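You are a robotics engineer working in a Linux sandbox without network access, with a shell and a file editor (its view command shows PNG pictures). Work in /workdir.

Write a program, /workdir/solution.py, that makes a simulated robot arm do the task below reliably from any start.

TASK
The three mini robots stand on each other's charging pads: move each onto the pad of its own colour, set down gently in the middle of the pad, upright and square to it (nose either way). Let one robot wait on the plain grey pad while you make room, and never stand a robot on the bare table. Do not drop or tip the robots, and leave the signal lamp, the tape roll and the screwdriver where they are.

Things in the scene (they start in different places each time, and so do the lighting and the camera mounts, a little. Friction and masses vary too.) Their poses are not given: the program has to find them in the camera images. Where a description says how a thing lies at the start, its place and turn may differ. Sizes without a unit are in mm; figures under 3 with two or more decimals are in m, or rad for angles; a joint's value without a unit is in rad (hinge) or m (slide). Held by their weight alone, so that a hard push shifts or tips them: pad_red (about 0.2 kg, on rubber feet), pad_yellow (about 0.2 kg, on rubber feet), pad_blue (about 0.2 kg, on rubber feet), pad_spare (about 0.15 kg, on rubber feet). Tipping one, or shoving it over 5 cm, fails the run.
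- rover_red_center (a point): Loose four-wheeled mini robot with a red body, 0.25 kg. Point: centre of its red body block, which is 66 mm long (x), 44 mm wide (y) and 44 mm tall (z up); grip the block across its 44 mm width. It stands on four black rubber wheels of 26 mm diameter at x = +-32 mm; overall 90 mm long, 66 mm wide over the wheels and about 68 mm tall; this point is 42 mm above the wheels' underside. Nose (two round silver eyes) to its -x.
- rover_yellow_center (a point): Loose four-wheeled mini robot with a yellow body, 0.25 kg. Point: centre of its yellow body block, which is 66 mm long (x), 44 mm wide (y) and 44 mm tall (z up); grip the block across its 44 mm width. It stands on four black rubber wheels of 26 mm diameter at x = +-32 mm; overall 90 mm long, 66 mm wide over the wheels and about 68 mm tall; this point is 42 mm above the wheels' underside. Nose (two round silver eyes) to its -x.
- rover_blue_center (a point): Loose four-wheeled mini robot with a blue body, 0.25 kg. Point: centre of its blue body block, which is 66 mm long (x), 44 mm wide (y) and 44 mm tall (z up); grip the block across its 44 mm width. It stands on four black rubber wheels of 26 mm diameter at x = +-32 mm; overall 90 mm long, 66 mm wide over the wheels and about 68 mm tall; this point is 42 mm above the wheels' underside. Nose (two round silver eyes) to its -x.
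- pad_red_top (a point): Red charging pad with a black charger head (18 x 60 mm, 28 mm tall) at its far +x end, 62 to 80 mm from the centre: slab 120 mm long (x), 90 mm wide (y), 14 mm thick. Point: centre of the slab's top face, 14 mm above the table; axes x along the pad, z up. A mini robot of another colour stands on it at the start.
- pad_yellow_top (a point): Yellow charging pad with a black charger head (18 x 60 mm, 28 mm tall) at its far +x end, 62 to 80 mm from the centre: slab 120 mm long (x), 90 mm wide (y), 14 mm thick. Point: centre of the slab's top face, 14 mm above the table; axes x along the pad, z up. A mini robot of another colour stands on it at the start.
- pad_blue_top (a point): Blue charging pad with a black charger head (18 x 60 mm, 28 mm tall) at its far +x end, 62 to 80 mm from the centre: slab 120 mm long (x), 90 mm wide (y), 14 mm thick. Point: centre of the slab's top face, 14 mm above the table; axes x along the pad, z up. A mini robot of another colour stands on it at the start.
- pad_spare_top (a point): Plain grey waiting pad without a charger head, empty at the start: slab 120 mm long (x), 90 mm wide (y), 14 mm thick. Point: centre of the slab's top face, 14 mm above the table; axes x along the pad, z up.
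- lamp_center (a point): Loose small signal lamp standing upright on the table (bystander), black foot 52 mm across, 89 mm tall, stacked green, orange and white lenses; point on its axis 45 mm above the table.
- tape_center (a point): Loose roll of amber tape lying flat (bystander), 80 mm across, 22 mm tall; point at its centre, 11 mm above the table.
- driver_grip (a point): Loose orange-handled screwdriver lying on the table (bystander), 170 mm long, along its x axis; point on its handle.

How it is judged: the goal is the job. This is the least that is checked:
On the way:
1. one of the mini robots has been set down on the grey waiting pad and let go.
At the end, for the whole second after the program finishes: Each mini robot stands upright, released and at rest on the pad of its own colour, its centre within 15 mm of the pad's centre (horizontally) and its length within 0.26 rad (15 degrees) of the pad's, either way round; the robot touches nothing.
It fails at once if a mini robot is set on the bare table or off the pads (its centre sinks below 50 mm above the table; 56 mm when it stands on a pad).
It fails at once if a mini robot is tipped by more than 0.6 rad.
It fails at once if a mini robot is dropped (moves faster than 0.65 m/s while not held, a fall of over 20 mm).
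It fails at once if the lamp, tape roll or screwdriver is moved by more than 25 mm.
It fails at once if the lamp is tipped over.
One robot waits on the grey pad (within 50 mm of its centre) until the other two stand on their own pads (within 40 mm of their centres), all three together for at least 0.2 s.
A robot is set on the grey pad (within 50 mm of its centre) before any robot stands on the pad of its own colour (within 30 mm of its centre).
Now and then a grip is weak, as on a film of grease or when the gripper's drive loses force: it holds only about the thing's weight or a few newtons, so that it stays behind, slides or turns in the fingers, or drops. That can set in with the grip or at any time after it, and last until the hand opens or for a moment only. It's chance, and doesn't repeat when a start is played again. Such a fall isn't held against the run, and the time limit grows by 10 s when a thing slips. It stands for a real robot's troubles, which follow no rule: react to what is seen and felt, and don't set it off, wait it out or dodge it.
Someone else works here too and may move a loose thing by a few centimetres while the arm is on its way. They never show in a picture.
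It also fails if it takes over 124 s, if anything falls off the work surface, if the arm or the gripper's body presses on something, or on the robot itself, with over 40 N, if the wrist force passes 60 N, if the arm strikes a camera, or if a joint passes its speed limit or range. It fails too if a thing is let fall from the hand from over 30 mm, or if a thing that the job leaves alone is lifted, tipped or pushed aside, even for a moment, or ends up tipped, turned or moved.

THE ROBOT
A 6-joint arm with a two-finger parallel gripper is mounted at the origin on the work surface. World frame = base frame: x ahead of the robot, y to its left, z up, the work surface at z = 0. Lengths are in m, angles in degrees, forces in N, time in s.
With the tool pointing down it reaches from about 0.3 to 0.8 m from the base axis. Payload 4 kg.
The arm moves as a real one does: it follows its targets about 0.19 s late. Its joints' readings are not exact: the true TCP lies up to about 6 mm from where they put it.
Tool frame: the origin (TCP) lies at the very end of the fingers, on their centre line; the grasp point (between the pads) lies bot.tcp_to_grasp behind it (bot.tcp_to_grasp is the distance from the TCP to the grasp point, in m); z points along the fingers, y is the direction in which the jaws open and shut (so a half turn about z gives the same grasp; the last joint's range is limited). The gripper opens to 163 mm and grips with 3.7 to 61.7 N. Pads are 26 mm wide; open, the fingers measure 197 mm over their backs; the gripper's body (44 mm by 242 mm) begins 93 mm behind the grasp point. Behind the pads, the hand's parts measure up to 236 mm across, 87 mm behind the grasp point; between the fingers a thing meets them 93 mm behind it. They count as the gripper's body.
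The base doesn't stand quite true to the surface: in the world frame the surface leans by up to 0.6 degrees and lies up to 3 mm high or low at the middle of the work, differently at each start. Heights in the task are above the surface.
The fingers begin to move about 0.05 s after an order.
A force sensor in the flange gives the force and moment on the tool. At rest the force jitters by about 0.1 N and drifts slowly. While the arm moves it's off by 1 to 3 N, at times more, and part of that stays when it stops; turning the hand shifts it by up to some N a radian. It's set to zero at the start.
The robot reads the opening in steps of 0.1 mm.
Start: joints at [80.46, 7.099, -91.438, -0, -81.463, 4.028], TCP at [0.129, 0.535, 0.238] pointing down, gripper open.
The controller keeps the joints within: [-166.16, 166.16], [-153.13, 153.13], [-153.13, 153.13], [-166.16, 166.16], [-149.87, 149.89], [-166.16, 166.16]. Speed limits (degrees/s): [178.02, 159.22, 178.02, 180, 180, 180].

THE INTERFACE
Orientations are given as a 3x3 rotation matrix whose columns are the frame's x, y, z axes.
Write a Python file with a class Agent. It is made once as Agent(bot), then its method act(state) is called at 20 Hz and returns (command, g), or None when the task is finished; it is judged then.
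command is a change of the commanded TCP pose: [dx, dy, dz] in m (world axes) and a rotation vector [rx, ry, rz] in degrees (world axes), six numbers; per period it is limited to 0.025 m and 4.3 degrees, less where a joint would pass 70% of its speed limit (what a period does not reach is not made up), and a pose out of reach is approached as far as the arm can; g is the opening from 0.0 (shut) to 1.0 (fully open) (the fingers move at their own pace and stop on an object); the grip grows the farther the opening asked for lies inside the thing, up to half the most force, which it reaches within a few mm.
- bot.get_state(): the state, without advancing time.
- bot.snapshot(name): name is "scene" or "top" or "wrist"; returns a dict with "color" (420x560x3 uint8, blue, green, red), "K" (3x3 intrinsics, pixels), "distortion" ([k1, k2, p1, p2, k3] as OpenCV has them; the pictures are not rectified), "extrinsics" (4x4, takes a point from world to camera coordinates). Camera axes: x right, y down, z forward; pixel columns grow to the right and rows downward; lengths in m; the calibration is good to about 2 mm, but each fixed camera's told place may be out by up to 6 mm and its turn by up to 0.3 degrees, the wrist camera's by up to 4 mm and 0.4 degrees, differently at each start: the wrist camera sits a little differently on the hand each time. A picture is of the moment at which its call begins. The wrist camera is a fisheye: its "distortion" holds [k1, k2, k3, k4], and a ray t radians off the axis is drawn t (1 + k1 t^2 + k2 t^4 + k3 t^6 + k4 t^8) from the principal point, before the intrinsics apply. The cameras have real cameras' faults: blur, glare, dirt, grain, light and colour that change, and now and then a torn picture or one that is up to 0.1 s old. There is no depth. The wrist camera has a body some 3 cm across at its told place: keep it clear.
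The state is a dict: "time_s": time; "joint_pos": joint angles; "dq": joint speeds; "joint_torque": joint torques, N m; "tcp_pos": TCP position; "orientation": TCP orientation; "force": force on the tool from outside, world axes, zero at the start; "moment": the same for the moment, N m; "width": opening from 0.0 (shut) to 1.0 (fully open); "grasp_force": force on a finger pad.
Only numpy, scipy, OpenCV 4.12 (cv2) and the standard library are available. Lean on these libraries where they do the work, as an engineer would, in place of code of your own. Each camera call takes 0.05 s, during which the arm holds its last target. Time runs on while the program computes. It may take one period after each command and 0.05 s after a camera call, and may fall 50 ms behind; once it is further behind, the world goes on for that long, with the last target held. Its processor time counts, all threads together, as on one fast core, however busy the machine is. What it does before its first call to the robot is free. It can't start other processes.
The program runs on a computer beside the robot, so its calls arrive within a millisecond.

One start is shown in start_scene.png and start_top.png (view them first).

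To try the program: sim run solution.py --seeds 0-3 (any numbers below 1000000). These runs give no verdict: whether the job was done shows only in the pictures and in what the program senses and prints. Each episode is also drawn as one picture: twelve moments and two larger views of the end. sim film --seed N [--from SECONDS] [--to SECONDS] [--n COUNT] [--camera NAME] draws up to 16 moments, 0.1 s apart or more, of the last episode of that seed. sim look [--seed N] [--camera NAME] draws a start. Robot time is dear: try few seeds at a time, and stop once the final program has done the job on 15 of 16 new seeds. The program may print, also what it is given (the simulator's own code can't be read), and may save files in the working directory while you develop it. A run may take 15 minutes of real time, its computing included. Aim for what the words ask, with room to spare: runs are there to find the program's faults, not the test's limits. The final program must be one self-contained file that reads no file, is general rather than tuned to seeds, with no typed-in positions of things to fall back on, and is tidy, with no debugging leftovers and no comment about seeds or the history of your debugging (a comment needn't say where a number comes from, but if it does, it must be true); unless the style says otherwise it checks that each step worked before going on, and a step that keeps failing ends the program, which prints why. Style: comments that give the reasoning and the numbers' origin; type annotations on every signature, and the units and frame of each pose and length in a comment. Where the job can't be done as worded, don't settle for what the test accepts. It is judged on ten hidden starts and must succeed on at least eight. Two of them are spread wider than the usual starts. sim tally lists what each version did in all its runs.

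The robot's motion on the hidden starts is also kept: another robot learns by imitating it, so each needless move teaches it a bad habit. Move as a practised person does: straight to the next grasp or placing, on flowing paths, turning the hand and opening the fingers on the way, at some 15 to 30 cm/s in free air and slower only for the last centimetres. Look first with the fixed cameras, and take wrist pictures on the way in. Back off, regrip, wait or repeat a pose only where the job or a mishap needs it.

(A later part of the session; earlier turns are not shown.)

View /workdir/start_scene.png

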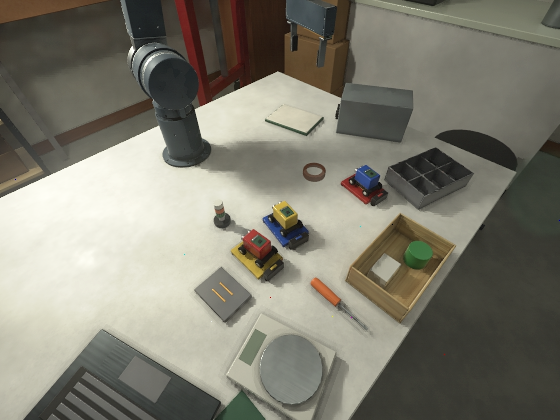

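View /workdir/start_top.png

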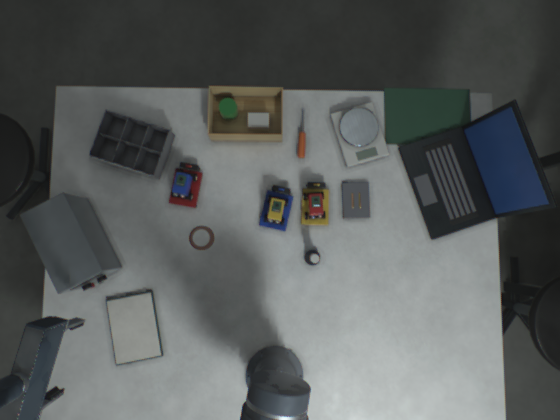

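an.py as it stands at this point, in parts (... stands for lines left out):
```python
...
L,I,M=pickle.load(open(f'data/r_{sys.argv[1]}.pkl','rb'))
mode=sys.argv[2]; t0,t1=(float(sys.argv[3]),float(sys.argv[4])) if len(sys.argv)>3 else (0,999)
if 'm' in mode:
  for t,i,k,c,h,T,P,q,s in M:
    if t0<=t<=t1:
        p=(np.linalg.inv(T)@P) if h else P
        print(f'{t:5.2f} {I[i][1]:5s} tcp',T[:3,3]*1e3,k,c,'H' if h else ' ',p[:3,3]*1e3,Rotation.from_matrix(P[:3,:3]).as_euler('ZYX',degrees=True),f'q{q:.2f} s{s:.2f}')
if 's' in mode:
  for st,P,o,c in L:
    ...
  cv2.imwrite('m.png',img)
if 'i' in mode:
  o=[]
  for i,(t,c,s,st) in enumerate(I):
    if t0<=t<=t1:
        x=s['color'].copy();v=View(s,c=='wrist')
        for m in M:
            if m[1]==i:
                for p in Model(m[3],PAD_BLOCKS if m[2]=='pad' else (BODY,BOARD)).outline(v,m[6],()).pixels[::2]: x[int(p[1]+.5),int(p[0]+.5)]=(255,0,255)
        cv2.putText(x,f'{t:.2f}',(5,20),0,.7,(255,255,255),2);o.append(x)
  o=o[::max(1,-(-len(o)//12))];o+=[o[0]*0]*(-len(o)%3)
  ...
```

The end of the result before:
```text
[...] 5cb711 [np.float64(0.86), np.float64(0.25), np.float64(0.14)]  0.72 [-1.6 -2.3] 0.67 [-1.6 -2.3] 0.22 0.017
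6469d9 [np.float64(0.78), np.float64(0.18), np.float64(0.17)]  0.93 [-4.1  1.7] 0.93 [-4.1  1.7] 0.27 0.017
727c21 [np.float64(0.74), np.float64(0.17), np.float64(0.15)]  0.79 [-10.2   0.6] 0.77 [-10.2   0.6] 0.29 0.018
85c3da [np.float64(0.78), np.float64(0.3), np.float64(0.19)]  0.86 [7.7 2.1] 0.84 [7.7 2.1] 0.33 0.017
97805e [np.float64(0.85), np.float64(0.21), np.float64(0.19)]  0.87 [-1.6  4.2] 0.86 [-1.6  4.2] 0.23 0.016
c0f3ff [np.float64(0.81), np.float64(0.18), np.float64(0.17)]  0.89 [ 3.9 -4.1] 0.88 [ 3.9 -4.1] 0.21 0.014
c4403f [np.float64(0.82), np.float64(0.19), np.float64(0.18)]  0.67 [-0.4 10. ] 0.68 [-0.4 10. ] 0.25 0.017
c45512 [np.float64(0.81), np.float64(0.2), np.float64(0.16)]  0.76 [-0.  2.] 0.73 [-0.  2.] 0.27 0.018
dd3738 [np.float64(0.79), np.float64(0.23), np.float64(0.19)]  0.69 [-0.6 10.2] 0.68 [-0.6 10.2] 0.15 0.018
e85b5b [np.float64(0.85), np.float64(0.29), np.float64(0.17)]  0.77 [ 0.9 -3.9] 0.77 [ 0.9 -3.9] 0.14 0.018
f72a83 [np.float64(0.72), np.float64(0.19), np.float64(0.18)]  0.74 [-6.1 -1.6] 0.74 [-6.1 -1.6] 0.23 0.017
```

```bash
cd /workdir; python3 - <<'E'
from ed import edit
edit("The quality is their squared correlation.","The quality is their correlation.","is_grey * max(peak, 0.0) ** 2","is_grey * peak")
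s=open('solution.py').read()
s=s[:s.index("# ---------------------------------------------------------------- things")]
s+='''# ---------------------------------------------------------------- things

def expected_error(x: float, y: float, z: float, roll: float, pitch: float,
                   yaw: float) -> Array:
    """How far a fit may move a thing along (m) and about (rad) its axes; 0 locks one."""
    return np.maximum([x, y, z, roll, pitch, yaw], 1e-5)


LEVEL = expected_error(0.02, 0.02, 0, 0, 0, 0.3)         # height taken as known
STANDING = expected_error(0.02, 0.02, 0.004, 0, 0, 0.3)  # height found from apparent size
HELD = expected_error(0.01, 0.003, 0.01, 0, 0.1, 0.1)    # it can swing about the jaws' axis
TUMBLED = expected_error(0.01, 0.01, 0.01, 0.2, 0.2, 0.2)

GOOD_FIT = 0.6       # in recorded pictures right outlines score 0.7 to 1, wrong ones about 0.5
GOOD_STRIPS = 0.7    # likewise the strips: right ones 0.8 and over, wrong ones under 0.6
MOVED_BY = 0.045     # m; search radius for a thing that was moved "a few centimetres"
WRIST_RANGE = 0.2    # m from the TCP, level; beyond it the top camera measures better
PLUMB = 0.1          # rad; a lean under this is the measurement's own scatter
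TIPPED = 0.6         # rad; a rover that leans more has fallen over


class Mishap(Exception):
    """A step went wrong in a way that another try may put right."""


class GiveUp(Exception):
    """The job can't be finished."""


class Thing:
    """A pad or a rover, with the best estimate of its pose."""

    def __init__(self, model: Model, pose: Array) -> None:
        self.model, self.colour = model, model.colour
        self.pose = pose                      # world frame; tool frame while it is held
        self.surveyed = pose                  # world frame, as the top camera first saw it
        self.recent: deque = deque(maxlen=3)  # the latest measured poses
        self.misses = 0                       # pictures in a row that failed to show it

    @property
    def position(self) -> Array:
        """The origin of its frame, m."""
        return self.pose[:3, 3]

    def restart(self, pose: Array) -> None:
        """Forget the earlier pictures and go on from a pose."""
        self.pose, self.misses = pose, 0
        self.recent.clear()

    def update(self, pose: Array, drift: Array) -> None:
        """Take in a measured pose; drift is the camera's way (m) in the last 0.1 s."""
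        # A stale picture shows a thing displaced along the drift. A jump that this can't
        # explain means that the thing was moved, so the older pictures no longer count.
        jump = pose[:3, 3] - self.position
        jump -= drift * np.clip(jump @ drift / (drift @ drift + 1e-12), 0.0, 1.0)
        if np.linalg.norm(jump) > 0.012:
            self.recent.clear()
        self.recent.appendleft(pose)
        # The middlemost of three outvotes one stale or torn picture.
        places = np.array([p[:3, 3] for p in self.recent])
        spread = np.linalg.norm(places[:, None] - places, axis=2).sum(1)
        self.pose, self.misses = self.recent[int(np.argmin(spread))], 0


def level_distance(a: Array, b: Array) -> float:
    """The distance (m) between two poses, seen from above."""
    return float(np.linalg.norm(a[:2, 3] - b[:2, 3]))


def skew(a: Array, b: Array) -> float:
    """The angle (rad) between the lengths of two poses, either way round."""
    return abs((heading(a) - heading(b) + np.pi / 2) % np.pi - np.pi / 2)


def levelled(pose: Array) -> Array:
    """A pose with its lean taken out."""
    return make_pose(pose[:3, 3], turn("z", heading(pose)))


def above(pad: Array, yaw: float = 0.0) -> Array:
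    """The pose of a rover in the middle of a pad, turned by yaw (rad) against it."""
    return pad @ make_pose((0, 0, ROVER_CENTRE), turn("z", yaw))


def in_reach(position: Array) -> bool:
    """Whether a position (m, world) lies in the ring the arm serves, generously taken."""
    return bool(0.25 < np.linalg.norm(position[:2]) < 0.85)


def rough_fits(model: Model, view: View, guesses: Sequence[Array], radius: float,
               count: int) -> list[Fit]:
    """Fits in a fixed camera's picture at the likeliest places within a radius (m)."""
    return [model.fit(view, pose, LEVEL, reaches=(3, 2))
            for pose in model.search(view, guesses, radius, count) if in_reach(pose[:3, 3])]


def best_of(fits: Iterable[Fit], least: float, name: str) -> Array:
    """The pose of the best fit, which must have at least some quality."""
    best = max(fits, key=lambda fit: fit.quality, default=None)
    if best is None or best.quality < least:
        raise Mishap(f"the {name} is not to be seen")
    return best.pose


def find_things(view: View) -> tuple[dict[str, Thing], dict[str, Thing]]:
    """The pads and the rovers on them, by colour, from a top picture."""
    # The search spreads from the middle of the arm's reach over all of it in front.
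    guesses = [make_pose((0.55, 0, PAD_TOP), turn("z", yaw))
               for yaw in np.radians(np.arange(-90, 90, 12))]
    pads, rovers = {}, {}
    for colour in COLOURS:
        model = Model(colour, (SLAB,))
        fits = rough_fits(model, view, guesses, 0.6, 3)
        pads[colour] = Thing(model, best_of(fits, GOOD_FIT, f"{colour} pad"))
    for colour in COLOURS:
        model, fits = Model(colour, (BODY, BOARD)), []
        for pad in (pad for pad in pads.values() if pad.colour != colour):
            fits += rough_fits(model, view, [above(pad.pose), above(pad.pose, np.pi)], MOVED_BY, 1)
        rovers[colour] = Thing(model, best_of(fits, GOOD_FIT, f"{colour} rover"))
    model = Model(GREY, (SLAB,))
    fits = [find_strips(view, fit.pose, 0.016) for fit in rough_fits(model, view, guesses, 0.6, 16)]
    pads[GREY] = Thing(model, best_of(fits, GOOD_STRIPS, "grey pad"))
    return pads, rovers


def colour_patches(view: View, pad: Thing) -> list[Array]:
    """Where (m, world) a pad's colour shows at a rover's height, apart from that pad."""
    mask = (view.tint(pad.colour) > 0.7).astype(np.uint8)
    rim = pad.model.outline(view, pad.pose)
    if len(rim.pixels):
        cv2.fillConvexPoly(mask, cv2.convexHull((rim.pixels + 3 * rim.across).astype(np.int32)), 0)
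    mask = cv2.morphologyEx(mask, cv2.MORPH_OPEN, np.ones((3, 3), np.uint8))
    _, _, stats, centres = cv2.connectedComponentsWithStats(mask)
    # Even the top camera draws a body with some 200 pixels.
    places = view.points_at(centres, ROVER_CENTRE)[1:][stats[1:, cv2.CC_STAT_AREA] > 50]
    return [place for place in places if in_reach(place)]


def undercarriage_share(view: View, pose: Array) -> float:
    """How much of the wheels and chassis that a rover at a pose should show is black."""
    points = transform(pose, np.array([(x, y, -0.029) for x in (-0.04, -0.025, 0.025, 0.04)
                                       for y in (-0.028, -0.01, 0.01, 0.028)]))
    shown = ~hidden([Box(pose, -BODY_HALF, BODY_HALF)], view.eye, points)
    black = sample_at(view.image, view.project(points)[None])[0].max(1) < 0.33
    return float((black & shown).sum() / max(shown.sum(), 4))


def find_fallen(model: Model, view: View, places: Iterable[Array],
                cover: Sequence[Box]) -> Array | None:
    """The pose of a rover that stands or lies near one of some places (m, world)."""
    # Ways to lie, with the height (m) of the body's centre, worked out from the rover's sizes.
    upright = [(np.eye(3), ROVER_CENTRE + PAD_TOP / 2)]
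    lying = [(turn(axis, sign * angle), height) for sign in (1, -1)
             for axis, angle, height in (("x", 1.75, 0.03), ("y", np.pi / 2, 0.045))]
    # An upright rover's outline would pass for a lying one's, but not the reverse: the
    # board, a third of the upright outline, would be missing.
    for attitudes, least in ((upright, 0.72), (lying, GOOD_FIT)):
        found = []
        for place in places:
            for attitude, height in attitudes:
                guesses = [make_pose((*place[:2], height), turn("z", yaw) @ attitude)
                           for yaw in np.radians(np.arange(0, 360, 15))]
                for guess in model.search(view, guesses, MOVED_BY, 1, cover):
                    # The nose and the underside are told apart best after the fit.
                    for yaw in (0, np.pi):
                        start = make_pose(guess[:3, 3], turn("z", yaw) @ guess[:3, :3])
                        fit = model.fit(view, start, TUMBLED, cover, reaches=(5, 4, 3, 2))
                        black = undercarriage_share(view, fit.pose)
                        if fit.quality > least and fit.share > 0.6 and black > 0.4:
                            found.append((fit.quality + black / 2, fit.pose))
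        if found:
            return max(found, key=lambda entry: entry[0])[1]
    return None


# ---------------------------------------------------------------- motion

PERIOD = 0.05          # s
TRAVEL_SPEED = 0.27    # m/s, level
RISE_SPEED = 0.2       # m/s
SINK_SPEED = 0.16      # m/s; leaves time for several pictures on the way down
TURN_SPEED = 0.9       # rad/s; under the limit of 4.3 degrees even in a lengthened period
BRAKING = 0.6          # m/s^2
TURN_BRAKING = 3.5     # rad/s^2
MAX_STEP = 0.0249      # m; the controller would lose what a command has over 25 mm
INNER_REACH = 0.32     # m from the base axis; paths keep outside it


def closing_speed(distance: float, top: float, braking: float) -> float:
    """The speed from which one can still brake softly within a distance (m or rad)."""
    ease = 0.08 * braking  # rounds the last 0.08 s off, so that it doesn't overshoot
    return min(top, float(np.sqrt(2 * braking * max(distance, 0.0) + ease ** 2)) - ease)


def chase(velocity: Array, way: Array, top: float, braking: float, span: float) -> Array:
    """The velocity for the next span (s) towards a goal `way` (m or rad) away."""
    change = unit(way) * closing_speed(float(np.linalg.norm(way)), top, braking) - velocity
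    return velocity + unit(change) * min(np.linalg.norm(change), 1.5 * braking * span)


def around_base(start: Array, way: Array) -> Array:
    """A level way (m) from a start (m), bent to the tangent if it cuts the inner reach."""
    out = np.linalg.norm(start)
    radius = min(INNER_REACH, out, np.linalg.norm(start + way))
    nearest = start + way * np.clip(-(start @ way) / (way @ way + 1e-12), 0.0, 1.0)
    if np.linalg.norm(nearest) > radius - 0.002:
        return way
    angle = np.arcsin(radius / out) * np.sign(start[1] * way[0] - start[0] * way[1])
    return turn("z", angle)[:2, :2] @ unit(-start) * np.linalg.norm(way)


class Arm:
    """Keeps the commanded TCP pose and steers it smoothly to goals that may shift."""

    def __init__(self, pose: Array) -> None:
        self.pose = pose              # commanded, world frame
        self.velocity = np.zeros(3)   # m/s, world frame
        self.spin = np.zeros(3)       # rad/s, world frame
        self.opening = OPEN_WIDTH     # m, asked of the gripper

    def shift(self, move: Array, twist: Array) -> Array:
        """The command for a move (m) and a rotation vector (rad), in world axes."""
        move = unit(move) * min(np.linalg.norm(move), MAX_STEP)
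        self.pose = make_pose(self.pose[:3, 3] + move,
                              Rotation.from_rotvec(twist).as_matrix() @ self.pose[:3, :3])
        return np.concatenate([move, np.degrees(twist)])

    def drive(self, way: Array, twist: Array, span: float, sink: float = SINK_SPEED) -> Array:
        """The command for the next span (s) of a way (m) and a twist (rad), in world axes."""
        top = RISE_SPEED if way[2] > 0 else sink
        self.velocity = np.append(chase(self.velocity[:2], way[:2], TRAVEL_SPEED, BRAKING, span),
                                  chase(self.velocity[2:], way[2:], top, BRAKING, span))
        self.spin = chase(self.spin, twist, TURN_SPEED, TURN_BRAKING, span)
        return self.shift(self.velocity * span, self.spin * span)

    def brake(self) -> Array:
        """The command that brings the arm to rest, or keeps it there."""
        return self.drive(np.zeros(3), np.zeros(3), PERIOD)

    def stop_at(self, height: float) -> Array:
        """The command that stops dead and takes the target back to a height (m)."""
        self.velocity, self.spin = np.zeros(3), np.zeros(3)
        return self.shift(np.array([0, 0, height - self.pose[2, 3]]), np.zeros(3))

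    def steer(self, goal: Array, hover: float, cruise: float, span: float,
              sink: float = SINK_SPEED) -> Array:
        """The command for the next span (s) of an up-over-down arc to a goal pose.

        hover is the TCP height (m) from which the hand may shift a little above the goal;
        cruise the height (m) at which it clears everything. Rise, traverse and descent
        overlap, which rounds the corners. sink is the greatest speed downwards (m/s).
        """
        way = goal[:3, 3] - self.pose[:3, 3]
        twist = Rotation.from_matrix(goal[:3, :3] @ self.pose[:3, :3].T).as_rotvec()
        height = self.pose[2, 3]
        # A twist counts as the way of a point 60 mm from the tool's axis.
        off = np.linalg.norm(way[:2]) + 0.06 * np.linalg.norm(twist)
        if off > 0.05:
            # From high up, glide down only near the goal: tall clutter rings the work area.
            wanted = np.clip(height, cruise, cruise + 0.5 * (off - 0.05))
            # The remaining 50 mm of rise are over before the hand has left the pad.
            free = height > cruise - 0.05
        elif off > 0.014:
            wanted, free = hover, height > hover - 0.01
        else:
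            wanted = goal[2, 3] if off < 0.008 else max(goal[2, 3], min(height, hover))
            free = True
        level = around_base(self.pose[:2, 3], way[:2])
        return self.drive(np.append(level * free, wanted - height), twist * free, span, sink)


# ---------------------------------------------------------------- grasps

TALLEST = 0.089        # m; the lamp. A rover on a pad reaches 0.082.
CLEARANCE = 0.022      # m, over the tallest thing; covers the table's lean and the arm's error
EMPTY_CRUISE = TALLEST + 2 * CLEARANCE  # m, TCP height; gives a good view on the way in
FINGER_GAP = 0.016     # m at each side of the body; the open fingers also clear the wheels
SQUEEZE = 0.008        # m inside the body; gives the gripper's full 30 N
DOWN = np.array([0.0, 0.0, -1.0])


class Grasp(NamedTuple):
    """A way to hold a rover."""
    pose: Array    # of the tool, world frame
    width: float   # m, between the fingers


def outwardness(tool: Array) -> float:
    """How far a tool pose's x axis points away from the base.

    Of two equivalent poses, the more outward keeps the last joint mid-range and has the
    wrist camera on the open side.
    """
    return float(tool[:2, 0] @ tool[:2, 3])


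def plan_grasp(rover: Array, tip_length: float) -> Grasp:
    """The grasp for a rover at a pose; the TCP lies tip_length (m) past the grasp point."""
    length, side, up = rover[:3, :3].T
    # Gripping 2 mm above the body's centre keeps the fingertips 6 mm above the wheels.
    jaws, along, width, raised = side, -up, 2 * BODY_HALF[1], 0.002
    if lean(rover) > TIPPED:
        # The hand leans half way, so that it leans as much the other way once the rover
        # is turned upright. On its side, a rover is held from its eyes to its tail.
        if abs(side[2]) > abs(length[2]):
            jaws, width = length, 2 * BODY_HALF[0] + 0.003
        along, raised = unit(DOWN - 0.8 * up), 0.006
        along = unit(along - jaws * (along @ jaws))
    tip = rover[:3, 3] + raised * up + tip_length * along
    poses = [make_pose(tip, np.column_stack([np.cross(y, along), y, along])) for y in (jaws, -jaws)]
    if lean(rover) > TIPPED:
        # The wrist camera must end up above the hand, clear of the other rovers.
        return Grasp(max(poses, key=lambda pose: pose[:3, 0] @ up), width)
    return Grasp(max(poses, key=outwardness), width)


def release_pose(held: Array, spot: Array) -> Array:
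    """The tool pose that stands a rover (held: its pose in the tool frame) on a spot."""
    poses = [above(spot, yaw) @ np.linalg.inv(held) for yaw in (0, np.pi)]
    pose = max(poses, key=outwardness)
    if np.pi - lean(pose) < PLUMB:
        centre = transform(pose, held[:3, 3])
        pose[:3, :3] = turn("z", heading(pose)) @ turn("x", np.pi)
        pose[:3, 3] = centre - pose[:3, :3] @ held[:3, 3]
    return pose


# ---------------------------------------------------------------- the job

Steps = Generator[Array, None, None]  # a stretch of work, as its commands period by period

FIRM_GRIP = 24.0       # N; a sound grip reads 30 N, and weak ones were seen to read 17 or less
TOUCH_FORCE = 3.0      # N; the reading wavers by about 1 N in slow motion
BUMP_FORCE = 12.0      # N; speeding up and braking shift the reading by up to 6 N
TRIES = 6
STEP_TIME = 12.0       # s; over twice what the longest way takes


class Agent:
    """Runs the job as one generator that yields a command each period."""

    def __init__(self, bot: Any) -> None:
        self.bot = bot
        self.state = bot.get_state()
        self.arm = Arm(self.tool)
        self.trail: deque = deque([self.state], maxlen=12)  # the latest states
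        self.pads: dict[str, Thing] = {}
        self.rovers: dict[str, Thing] = {}
        self.held: Thing | None = None
        self.tick = 0
        # Corrections (m, world) that bring the fixed cameras in line with the wrist camera.
        self.offsets = {camera: np.zeros(3) for camera in ("top", "scene", "wrist")}
        self.aligned = False
        self.side_view = False   # whether the scene camera can be trusted with the grey pad
        self.grey_seen = np.inf  # m; how near the hand was when the grey pad last showed
        # The tool's pose in the wrist camera's frame; it ties a picture to the hand.
        self.mount = self.view("wrist").from_world @ self.tool
        self.steps = self.run()

    def act(self, state: dict[str, Any]) -> tuple[Array, float] | None:
        """The next command and opening, or None when the job is over."""
        self.state = state
        self.trail.append(state)
        try:
            return next(self.steps), self.arm.opening / OPEN_WIDTH
        except StopIteration:
            print("Done: each rover stands on its own pad.")
        except GiveUp as reason:
            print(f"Giving up: {reason}.")
        return None

    # ------------------------------------------------------------ senses

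    @property
    def tool(self) -> Array:
        """The measured TCP pose."""
        return make_pose(self.state["tcp_pos"], self.state["orientation"])

    @property
    def width(self) -> float:
        """The measured opening, m."""
        return self.state["width"] * OPEN_WIDTH

    @property
    def now(self) -> float:
        """The time, s."""
        return self.state["time_s"]

    def push(self) -> float:
        """The upward force (N) on the tool over its recent level, which drifts."""
        forces = [state["force"][2] for state in self.trail]
        return float(forces[-1] - np.median(forces))

    def view(self, camera: str) -> View:
        """A new picture."""
        return View(self.bot.snapshot(camera), camera == "wrist", self.offsets[camera])

    def tool_in(self, view: View) -> Array:
        """The TCP pose at which a picture was taken."""
        return np.linalg.inv(view.from_world) @ self.mount if view.fisheye else self.tool

    def cover(self, view: View, thing: Thing) -> list[Box]:
        """What may hide a thing in a picture: the hand and the other rovers (sizes in m)."""
        tool, jaw = self.tool_in(view), self.width / 2
        boxes = [Box(tool, (-0.022, -0.121, -0.2), (0.022, 0.121, -0.11)),
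                 Box(tool, (-0.013, jaw, -0.11), (0.013, jaw + 0.018, 0)),
                 Box(tool, (-0.013, -jaw - 0.018, -0.11), (0.013, -jaw, 0))]
        for rover in self.rovers.values():
            if rover is not thing:
                pose = tool @ rover.pose if rover is self.held else rover.pose
                boxes += [Box(pose, (-0.046, -0.034, -0.042), (0.046, 0.034, -0.016)),
                          Box(pose, (-0.038, -0.023, -0.022), (0.034, 0.023, 0.026))]
        return boxes

    def pad_under(self, pose: Array) -> Thing | None:
        """The pad under a rover at a pose, if any."""
        pad = min(self.pads.values(), key=lambda pad: level_distance(pad.pose, pose))
        return pad if level_distance(pad.pose, pose) < 0.045 else None

    def measure(self, view: View, thing: Thing, guess: Array) -> Array | None:
        """A thing's pose in a picture, at the guess or around it; None if it doesn't show."""
        model, cover = thing.model, self.cover(view, thing)
        if thing.colour == GREY:
            fit = find_strips(view, guess, MOVED_BY, cover)
            return fit.pose if fit.quality > GOOD_STRIPS and fit.share > 0.6 else None
        loose = thing is self.rovers[thing.colour] and thing is not self.held
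        if thing is self.held:
            freedom = HELD if abs(thing.pose[1, 1]) > 0.7 else TUMBLED
        elif lean(guess) > PLUMB:
            freedom = TUMBLED
        else:
            guess, freedom = levelled(guess), STANDING if view.fisheye else LEVEL
            if loose and self.pad_under(guess) is self.pads[thing.colour]:
                # On its own pad a body blends with the pad: the board is what shows.
                model, freedom, loose = Model(thing.colour, (BOARD,)), LEVEL, False
        fit = model.fit(view, guess, freedom, cover)
        if fit.quality < 0.8:
            turned = [make_pose(guess[:3, 3], turn("z", yaw) @ guess[:3, :3])
                      for yaw in (0, -0.25, 0.25)]
            for pose in model.search(view, turned, MOVED_BY, 1, cover):
                other = model.fit(view, pose, freedom, cover)
                if other.quality > fit.quality + 0.1 and other.share > 0.25:
                    fit = other
        if fit.quality < 0.7 and loose and view.fisheye:
            # It may lean, with a wheel off the pad.
            other = model.fit(view, fit.pose, TUMBLED, cover, reaches=(5, 4, 3, 2))
            if other.quality > fit.quality + 0.15:
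                fit = other
        return fit.pose if fit.quality > GOOD_FIT and fit.share > 0.25 else None

    def is_near(self, thing: Thing) -> bool:
        """Whether a thing is close enough to the hand to be worth a picture."""
        return thing is self.held or level_distance(thing.pose, self.tool) < WRIST_RANGE

    def look(self, camera: str, things: Iterable[Thing]) -> None:
        """Update the things that are near the hand from a new picture."""
        view = self.view(camera)
        tool = self.tool_in(view)
        drift = tool[:3, 3] - self.trail[max(len(self.trail) - 3, 0)]["tcp_pos"]
        for thing in filter(self.is_near, things):
            frame = tool if thing is self.held else np.eye(4)
            pose = self.measure(view, thing, frame @ thing.pose)
            if pose is None:
                thing.misses += 1
                continue
            thing.update(np.linalg.inv(frame) @ pose,
                         drift * (view.fisheye and thing is not self.held))
            if thing.colour == GREY:
                self.grey_seen = level_distance(thing.pose, tool)

    def watch(self, *things: Thing) -> float:
        """Look at things every other period; returns the time (s) the next command covers."""
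        if not any(map(self.is_near, things)):
            return PERIOD
        self.tick = (self.tick + 1) % 4
        grey = self.pads[GREY]
        if self.tick == 2 and self.side_view and grey in things and self.is_near(grey):
            # A carried rover hides the strips from the wrist camera, but not from the side.
            self.look("scene", [grey])
        elif self.tick % 2 == 0:
            self.look("wrist", things)
        # A picture holds the arm's target for a period. The commands before and after
        # make that up by half each, which keeps the speed even.
        return 1.5 * PERIOD

    def align_cameras(self, pad: Thing) -> None:
        """Correct the fixed cameras, and what only they saw, by a pad the wrist measured."""
        offset = pad.position - pad.surveyed[:3, 3]
        # The errors of the top camera and the arm add up to 18 mm at most.
        if self.aligned or not pad.recent or np.linalg.norm(offset[:2]) > 0.018:
            return
        self.aligned = True
        for camera in ("top", "scene"):
            self.offsets[camera] = self.offsets[camera] + offset
        for thing in (*self.pads.values(), *self.rovers.values()):
            if thing.pose is thing.surveyed:
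                thing.restart(make_pose(offset, np.eye(3)) @ thing.pose)

    # ------------------------------------------------------------ steps

    def pause(self, seconds: float) -> Steps:
        """Come to rest for a time (s)."""
        until = self.now + seconds
        while self.now < until:
            yield self.arm.brake()

    def rise(self, height: float) -> Steps:
        """Move the TCP straight up to at least a height (m)."""
        deadline = self.now + STEP_TIME
        while self.tool[2, 3] < height - 0.005:
            if self.now > deadline:
                raise GiveUp("the hand doesn't rise")
            way = np.array([0, 0, max(height - self.arm.pose[2, 3], 0.0)])
            yield self.arm.drive(way, np.zeros(3), PERIOD)

    def back_off(self) -> Steps:
        """Get off something that the hand has run into from above."""
        height = self.tool[2, 3]
        yield self.arm.stop_at(height + 0.01)
        yield from self.rise(height + 0.03)

    def let_go(self, width: float) -> Steps:
        """Open the fingers clear of a body of some width (m)."""
        self.arm.opening = width + 2 * FINGER_GAP
        if self.held:
            self.held.restart(self.tool @ self.held.pose)
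            self.held = None
        deadline = self.now + 2.0
        while self.width < width + FINGER_GAP / 2:
            if self.now > deadline:
                raise GiveUp("the fingers don't open")
            yield self.arm.brake()

    def reach(self, rover: Thing) -> Generator[Array, None, Grasp]:
        """Bring the open fingers around a rover; returns the grasp that they are ready for."""
        # The rover's pad is the next to be set on, and it shows best now.
        pads = [pad for pad in [self.pad_under(rover.pose)] if pad and pad.colour != GREY]
        rover.restart(rover.pose)
        deadline = self.now + STEP_TIME
        while True:
            span = self.watch(rover, *pads)
            grasp = plan_grasp(rover.pose if lean(rover.pose) > PLUMB else levelled(rover.pose),
                               self.bot.tcp_to_grasp)
            self.arm.opening = grasp.width + 2 * FINGER_GAP
            goal = grasp.pose.copy()
            hover = rover.position[2] + 0.04  # m; fingertips 14 mm over the rover's top
            if len(rover.recent) < 2 or rover.misses > 1:
                # The fingers go down beside the body only while it is plainly seen.
                goal[2, 3] = np.clip(self.arm.pose[2, 3], goal[2, 3], hover)
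            elif (np.linalg.norm(goal[:3, 3] - self.tool[:3, 3]) < 0.004
                  and angle_between(goal, self.tool) < 0.05):
                for pad in pads:
                    self.align_cameras(pad)
                return grasp
            if self.push() > BUMP_FORCE:
                yield from self.back_off()
                raise Mishap("the fingers met something on the way down")
            if rover.misses > 9:
                yield from self.find_again(rover)
                raise Mishap("it was not where it was expected")
            if self.now > deadline:
                raise GiveUp(f"the {rover.colour} rover can't be reached")
            yield self.arm.steer(goal, hover, EMPTY_CRUISE, span)

    def grip(self, rover: Thing, grasp: Grasp) -> Steps:
        """Close on a rover, and check the hold by force and opening."""
        self.arm.opening = grasp.width - SQUEEZE
        goal, deadline = grasp.pose.copy(), self.now + 0.7
        # Sinking on after the fingers have met the body would press it onto the pad.
        height = goal[2, 3] = max(goal[2, 3], self.tool[2, 3] - 0.0015)
        while self.state["grasp_force"] < FIRM_GRIP or abs(self.width - grasp.width) > 0.005:
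            if self.now > deadline:
                problem = f"no firm hold ({self.state['grasp_force']:.0f} N at {self.width:.3f} m)"
                yield from self.let_go(grasp.width)
                raise Mishap(problem)
            yield self.arm.steer(goal, height, height, PERIOD)
        self.held = rover
        rover.restart(np.linalg.inv(self.tool) @ rover.pose)
        self.look("wrist", [rover])
        self.tick = 0

    def is_slipping(self, rover: Thing, gripped: Array) -> bool:
        """Whether the hold has weakened, or the rover left its gripped pose (tool frame)."""
        # The pose in the hand is measured to about 3 mm and 0.04 rad.
        return bool(self.state["grasp_force"] < FIRM_GRIP
                    or np.linalg.norm(rover.position - gripped[:3, 3]) > 0.007
                    or angle_between(rover.pose, gripped) > 0.2)

    def carry(self, rover: Thing, pad: Thing, width: float) -> Steps:
        """Take the held rover (width: m between the fingers) to a pad and let it go there."""
        gripped, start, start_height = rover.pose, self.tool @ rover.pose, self.tool[2, 3]
        on_pad = self.pad_under(start) is not None and lean(start) < PLUMB
        # How well the landing height is known, m. The grey pad's is taken from the pad the
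        # rover comes from, and the table may lean by 0.6 degrees between them.
        doubt = 0.003 + (0.011 * level_distance(start, pad.pose) if pad.colour == GREY else 0)
        retreat, slipped, creeping = None, False, False
        self.grey_seen, peek_until = np.inf, None
        deadline = self.now + STEP_TIME
        while True:
            # No pictures in the last millimetres: they would delay the stop.
            span = PERIOD if creeping else self.watch(rover, pad)
            if self.width < width - 0.75 * SQUEEZE:
                yield from self.let_go(width)
                yield from self.find_again(rover)
                raise Mishap("it slipped out of the fingers")
            if not slipped and self.is_slipping(rover, gripped):
                slipped, doubt = True, doubt + 0.003
                if self.tool[2, 3] < start_height + 0.002 and level_distance(self.tool, start) < 0.02:
                    yield self.arm.stop_at(start_height)
                    yield from self.let_go(width)
                    raise Mishap("the hold weakened before the lift")
                if on_pad and level_distance(self.arm.pose, start) < 0.03:
                    # A poor hold must not leave the pad it is still over.
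                    retreat = levelled(start) @ make_pose((0, 0, -ROVER_CENTRE), np.eye(3))
                    yield self.arm.stop_at(self.tool[2, 3])
            goal = release_pose(rover.pose, pad.pose if retreat is None else retreat)
            landing = goal[2, 3]  # m; TCP height at which the wheels should touch
            cruise = landing - PAD_TOP + TALLEST + CLEARANCE
            over_spot = level_distance(self.tool, goal) < 0.01
            if over_spot and self.has_landed(self.tool[2, 3] - landing, doubt):
                break
            if self.push() > BUMP_FORCE:
                yield from self.back_off()
            if self.now > deadline:
                raise GiveUp(f"the {pad.colour} pad can't be reached")
            goal[2, 3] -= doubt + 0.01
            if pad.colour == GREY and retreat is None and self.grey_seen > 0.1 and pad.misses > 1:
                # Neither camera shows whether the pad is still there. From 60 mm short of
                # it, the wrist camera sees the strips past the rover.
                peek_until = peek_until or self.now + 2.5
                if self.now < peek_until:
                    goal = make_pose((*transform(goal, np.array([-0.06, 0, 0]))[:2], cruise),
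                                     goal[:3, :3])
            left = self.arm.pose[2, 3] - landing - doubt  # m to where the creeping begins
            creeping = over_spot and left < 0.002
            # The arm is stiff and lags: touching at 16 mm/s was measured to give 20 N.
            creep = np.clip(doubt / 0.5, 0.007, 0.013)  # m/s
            yield self.arm.steer(goal, max(landing + 0.03, goal[2, 3]), cruise, span,
                                 max(creep, closing_speed(left, SINK_SPEED, BRAKING)))
        self.arm.opening = width + 2 * FINGER_GAP
        yield self.arm.stop_at(self.tool[2, 3])
        yield from self.let_go(width)
        if retreat is not None:
            raise Mishap("it slid in the fingers and was set back")

    def has_landed(self, gap: float, doubt: float) -> bool:
        """Whether the wheels touch, a gap (m) above a landing height known to a doubt (m)."""
        if abs(gap) < doubt + 0.005:
            return self.push() > TOUCH_FORCE
        # Well past that height with no force, it stands and slides in a weak grip.
        return gap < 0 or gap < 0.02 and self.push() > BUMP_FORCE

    def is_seated(self, rover: Array, pad: Array) -> bool:
        """Whether a rover stands squarely in a pad's middle, with room to spare."""
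        return level_distance(rover, pad) < 0.01 and skew(rover, pad) < 0.15 and lean(rover) < 0.15

    def check_placed(self, rover: Thing, pad: Thing) -> Steps:
        """Make sure in a picture that the rover just let go stands well on the pad."""
        rover.restart(make_pose((*rover.position[:2], above(pad.pose)[2, 3]),
                                levelled(rover.pose)[:3, :3]))
        for _ in range(3):
            self.look("wrist", [rover])
            if rover.recent and self.is_seated(rover.pose, pad.pose):
                self.tick = 0
                return
            yield self.arm.brake()
        if not rover.recent:
            yield from self.find_again(rover)
        if not self.is_seated(rover.pose, pad.pose):
            raise Mishap(f"it doesn't stand in the middle of the {pad.colour} pad yet")

    def find_again(self, rover: Thing) -> Steps:
        """Find a rover that fell or was lost from sight."""
        # A rover that fell from high up needs time to come to rest.
        yield from self.pause(0.6 if rover.position[2] > TALLEST else 0.1)
        own_pad = self.pads[rover.colour]
        for camera in ("wrist", "wrist", "scene", "top") * 2:
            view = self.view(camera)
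            beneath = self.pad_under(rover.pose)
            pose = beneath and self.measure(view, rover, make_pose(
                (*rover.position[:2], above(beneath.pose)[2, 3]), levelled(rover.pose)[:3, :3]))
            if pose is None:
                patches = sorted(colour_patches(view, own_pad),
                                 key=lambda place: np.linalg.norm(place - rover.position))
                if level_distance(own_pad.pose, rover.pose) < WRIST_RANGE:
                    patches.insert(1, own_pad.position)
                pose = find_fallen(rover.model, view, patches[:3], self.cover(view, rover))
            if pose is not None:
                rover.restart(pose)
                return
            yield from self.rise(EMPTY_CRUISE)
            yield from self.pause(0.1)
        raise GiveUp(f"the {rover.colour} rover is not to be found in a pose it can be gripped in")

    def move(self, rover: Thing, pad: Thing) -> Steps:
        """Move a rover onto a pad, trying again after a mishap."""
        for _ in range(TRIES):
            try:
                grasp = yield from self.reach(rover)
                yield from self.grip(rover, grasp)
                yield from self.carry(rover, pad, grasp.width)
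                yield from self.check_placed(rover, pad)
                return
            except Mishap as mishap:
                print(f"{self.now:.1f} s, {rover.colour} rover: {mishap}.")
        yield from self.rise(EMPTY_CRUISE)
        raise GiveUp(f"{TRIES} tries to move the {rover.colour} rover failed")

    def survey(self) -> Steps:
        """Find everything with the fixed cameras; a faulty picture is taken again."""
        for attempt in range(TRIES):
            try:
                self.pads, self.rovers = find_things(self.view("top"))
                break
            except Mishap as mishap:
                if attempt == TRIES - 1:
                    raise GiveUp(str(mishap)) from None
            yield self.arm.brake()
        # The scene camera is made to agree with the top camera on the grey pad.
        grey = self.pads[GREY]
        seen = self.measure(self.view("scene"), grey, grey.pose)
        if seen is not None:
            self.side_view, self.offsets["scene"] = True, grey.position - seen[:3, 3]

    def plan(self) -> list[tuple[Thing, Thing]]:
        """The four moves (rover, pad); of the three possible orders, the shortest."""
        under = {colour: self.pad_under(rover.pose) for colour, rover in self.rovers.items()}
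        if set(under.values()) != {self.pads[colour] for colour in COLOURS}:
            raise GiveUp("the rovers don't stand on one coloured pad each")
        grey, plans = self.pads[GREY], []
        for first in COLOURS:
            # Each move frees the pad that the next rover belongs on.
            second = under[first].colour
            third = under[second].colour
            moves = [(first, grey), *((c, self.pads[c]) for c in (second, third, first))]
            sources = [under[first], under[second], under[third], grey]
            stops = [self.tool] + [pad.pose for source, (_, target) in zip(sources, moves)
                                   for pad in (source, target)]
            plans.append((sum(map(level_distance, stops, stops[1:])), moves))
        moves = min(plans, key=lambda plan: plan[0])[1]
        return [(self.rovers[colour], pad) for colour, pad in moves]

    def displaced(self) -> list[str]:
        """The colours of the rovers that are now seen off their pads' middle."""
        wrist, top = self.view("wrist"), self.view("top")
        off = []
        for colour, rover in self.rovers.items():
            pad, sightings = self.pads[colour], []
            for view in (wrist, top) if self.is_near(pad) else (top,):
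                # Measuring both in one picture cancels that camera's own error.
                poses = [self.measure(view, thing, thing.pose) for thing in (rover, pad)]
                if all(pose is not None for pose in poses):
                    sightings.append(poses)
            if sightings and not any(self.is_seated(*poses) for poses in sightings):
                rover.restart(sightings[0][0])
                pad.restart(sightings[0][1])
                off.append(colour)
        return off

    def run(self) -> Steps:
        """The whole job."""
        yield from self.survey()
        moves = self.plan()
        for _ in range(TRIES):
            for rover, pad in moves:
                yield from self.move(rover, pad)
            yield from self.rise(EMPTY_CRUISE)
            # Someone may have moved a rover since it was set down.
            moves = [(self.rovers[colour], self.pads[colour]) for colour in self.displaced()]
            if not moves:
                return
        raise GiveUp("the rovers don't stay in the middle of their pads")
'''
s=s.replace("PAD_BLOCKS = (Block((0, 0, -0.006), (0.060, 0.045, 0.006), 0.0, +1, 0.005),)","SLAB = Block((0, 0, -0.006), (0.060, 0.045, 0.006), 0.0, +1, 0.005)").replace("import dataclass, field","import dataclass")
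open('solution.py','w').write(s)
E
cat > dbg.txt <<'E'


# ---- development wrapper: records everything
import pickle, hashlib, time as _t
_Base = Agent
class Agent(_Base):
    def __init__(s, bot):
        s.L=[]; s.I=[]; s.M=[]; s.id=None; s.land=''
        super().__init__(bot)
    def view(s, camera):
        shot=s.bot.snapshot(camera); s.I.append((s.now,camera,shot,s.state,s.offsets[camera]))
        if s.id is None and camera=='top': s.id=hashlib.md5(np.array(shot['extrinsics']).tobytes()).hexdigest()[:6]
        v=View(shot, camera=='wrist', s.offsets[camera]); v.n=len(s.I)-1; return v
    def measure(s, view, thing, guess):
        f=super().measure(view,thing,guess)
        s.M.append((s.now,view.n,'pad' if thing in s.pads.values() else 'rover',thing.colour,thing is s.held,s.tool_in(view),guess if f is None else f,f is not None,s.cover(view,thing))); return f
    def has_landed(s,gap,doubt):
        r=super().has_landed(gap,doubt)
        if r: s.land=f"gap {gap*1e3:.1f}/{doubt*1e3:.0f} v {(s.trail[-3]['tcp_pos'][2]-s.trail[-2]['tcp_pos'][2])*2e4:.0f} push {s.push():.0f}"
        return r
    def find_again(s,rover):
        yield from super().find_again(rover)
        print(f"{s.now:.1f} found",np.round(rover.position*1e3),np.round(Rotation.from_matrix(rover.pose[:3,:3]).as_euler('ZYX',degrees=True)),s.I[-1][1])
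    def check_placed(s, rover, pad):
        try: yield from super().check_placed(rover,pad)
        finally:
            r=np.linalg.inv(pad.pose)@rover.pose
            print(f"{s.now:.1f} {rover.colour} on {pad.colour}: {np.round(r[:2,3]*1e3,1)} skew {np.degrees(skew(rover.pose,pad.pose)):.1f} {s.land} max {max(x['force'][2] for x in s.trail)-s.trail[0]['force'][2]:.0f}"+(f" seen {s.grey_seen:.2f} side {s.side_view}" if pad.colour==GREY else ''))
    def act(s, st):
        t=_t.process_time()
        try: r=super().act(st)
        except Exception:
            import traceback; print(traceback.format_exc()); r=None
        s.L.append((st,s.arm.pose.copy(),s.arm.opening,_t.process_time()-t))
        if r is None:
            print('id',s.id,'t',s.now)
            for i in s.I: i[2]['color']=cv2.imencode('.jpg',i[2]['color'],[1,97,cv2.IMWRITE_JPEG_SAMPLING_FACTOR,cv2.IMWRITE_JPEG_SAMPLING_FACTOR_444])[1]
            s.M=[m[:8]+([tuple(b) for b in m[8]],) for m in s.M]
            pickle.dump((s.L,s.I,s.M),open(f'/workdir/data/r_{s.id}.pkl','wb'))
        return r
E
rm data/r_*
python3 - <<'E'
from ed import edit
edit("mode=sys","for i in I: i[2]['color']=cv2.imdecode(i[2]['color'],1)\nmode=sys","P,q,s in M","P,q,cov in M","f'q{q:.2f} s{s:.2f}'","'' if q else 'MISS'","(t,c,s,st) in","(t,c,s,st,off) in","View(s,c=='wrist')","View(s,c=='wrist',off)","PAD_BLOCKS","(SLAB,)","=(255,0,255)","=(255,0,255) if m[7] else (0,0,0)",f='an.py')
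E
cat solution.py dbg.txt > dev.py; sim run dev.py --seeds 2-3,7-9 2>&1 || true
```

```text
seed 2: ran (27.97 s, 0.78 s of it while the program computed)
  peaks (forces smoothed over 0.04 s; joint_speed as a share of its limit): {'wrist_N': 14.93, 'joint_speed': 0.39}; upsets: ['pad_spare was moved 19 mm at 6.4 s']
  printed:
    9.0 yellow on grey: [0.5 0. ] skew 0.1 gap -8.0/9 v 12 push 12 max 23 seen 0.04 side True
    15.0 blue on blue: [1.7 0.3] skew 0.5 gap -1.8/3 v 7 push 6 max 8
    20.2 red on red: [ 0.6 -0.1] skew 0.9 gap 0.5/3 v 9 push 10 max 10
    25.5 yellow on yellow: [0.3 0.2] skew 0.6 gap 1.8/3 v 11 push 9 max 21
    Done: each rover stands on its own pad.
    id 6469d9 t 26.4
seed 3: ran (26.82 s, 0.77 s of it while the program computed)
  peaks (forces smoothed over 0.04 s; joint_speed as a share of its limit): {'wrist_N': 14.95, 'joint_speed': 0.48}; upsets: ['pad_spare was moved 25 mm at 5.7 s']
  printed:
    8.3 yellow on grey: [ 0.3 -0.3] skew 0.0 gap -2.4/9 v 13 push 10 max 25 seen 0.01 side True
    14.1 blue on blue: [-0.4  0.2] skew 0.6 gap 1.7/3 v 11 push 8 max 19
    19.0 red on red: [-0.7 -0.6] skew 0.4 gap 2.5/3 v 12 push 16 max 19
    24.3 yellow on yellow: [-1.1 -2.7] skew 0.0 gap 3.2/3 v 8 push 7 max 18
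    Done: each rover stands on its own pad.
    id 85c3da t 25.2417
seed 7: ran (29.17 s, 0.78 s of it while the program computed)
  peaks (forces smoothed over 0.04 s; joint_speed as a share of its limit): {'wrist_N': 28.72, 'joint_speed': 0.31}
  printed:
    9.9 yellow on grey: [-0.1 -0.1] skew 0.3 gap 6.2/13 v 14 push 12 max 15 seen 0.00 side True
    15.6 blue on blue: [ 0.7 -0.8] skew 0.2 gap 0.7/3 v 11 push 3 max 20
    21.0 red on red: [-2.9  1.6] skew 0.2 gap 4.5/3 v 159 push 33 max 35
    26.8 yellow on yellow: [0.2 0.1] skew 0.4 gap 2.3/3 v 11 push 11 max 14
    Done: each rover stands on its own pad.
    id c4403f t 27.625
seed 8: ran (27.57 s, 0.77 s of it while the program computed)
  peaks (forces smoothed over 0.04 s; joint_speed as a share of its limit): {'wrist_N': 16.86, 'joint_speed': 0.34}; upsets: ['pad_spare was moved 16 mm at 6.0 s']
  printed:
    7.7 blue on grey: [0.1 0.1] skew 0.2 gap 3.0/7 v 16 push 11 max 28 seen 0.01 side True
    12.9 red on red: [-1.   0.9] skew 0.2 gap 4.4/3 v 8 push 10 max 16
    18.2 yellow on yellow: [0.  0.3] skew 0.1 gap 2.9/3 v 9 push 12 max 15
    25.1 blue on blue: [1.5 0.2] skew 0.4 gap -0.7/3 v 9 push 3 max 7
    Done: each rover stands on its own pad.
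    id 0e61fc t 26.0
seed 9: ran (28.15 s, 0.8 s of it while the program computed)
  peaks (forces smoothed over 0.04 s; joint_speed as a share of its limit): {'wrist_N': 14.08, 'joint_speed': 0.4}; upsets: ['pad_spare was moved 22 mm at 3.8 s']
  printed:
    7.2 yellow on grey: [0.6 0.2] skew 0.2 gap 0.7/5 v 12 push 11 max 22 seen 0.02 side True
    14.2 blue on blue: [0.9 0.1] skew 0.1 gap 0.3/3 v 9 push 6 max 9
    19.6 red on red: [-0.6 -1. ] skew 1.2 gap 3.0/3 v 11 push 17 max 19
    25.7 yellow on yellow: [0.9 0.1] skew 0.2 gap -1.0/3 v 6 push 8 max 11
    Done: each rover stands on its own pad.
    id 727c21 t 26.5917
seed 2 drawn, picture: /workdir/pics/film_28_2.png
seed 3 drawn, picture: /workdir/pics/film_28_3.png
seed 7 drawn, picture: /workdir/pics/film_28_7.png
seed 8 drawn, picture: /workdir/pics/film_28_8.png
seed 9 drawn, picture: /workdir/pics/film_28_9.png
5 run
```

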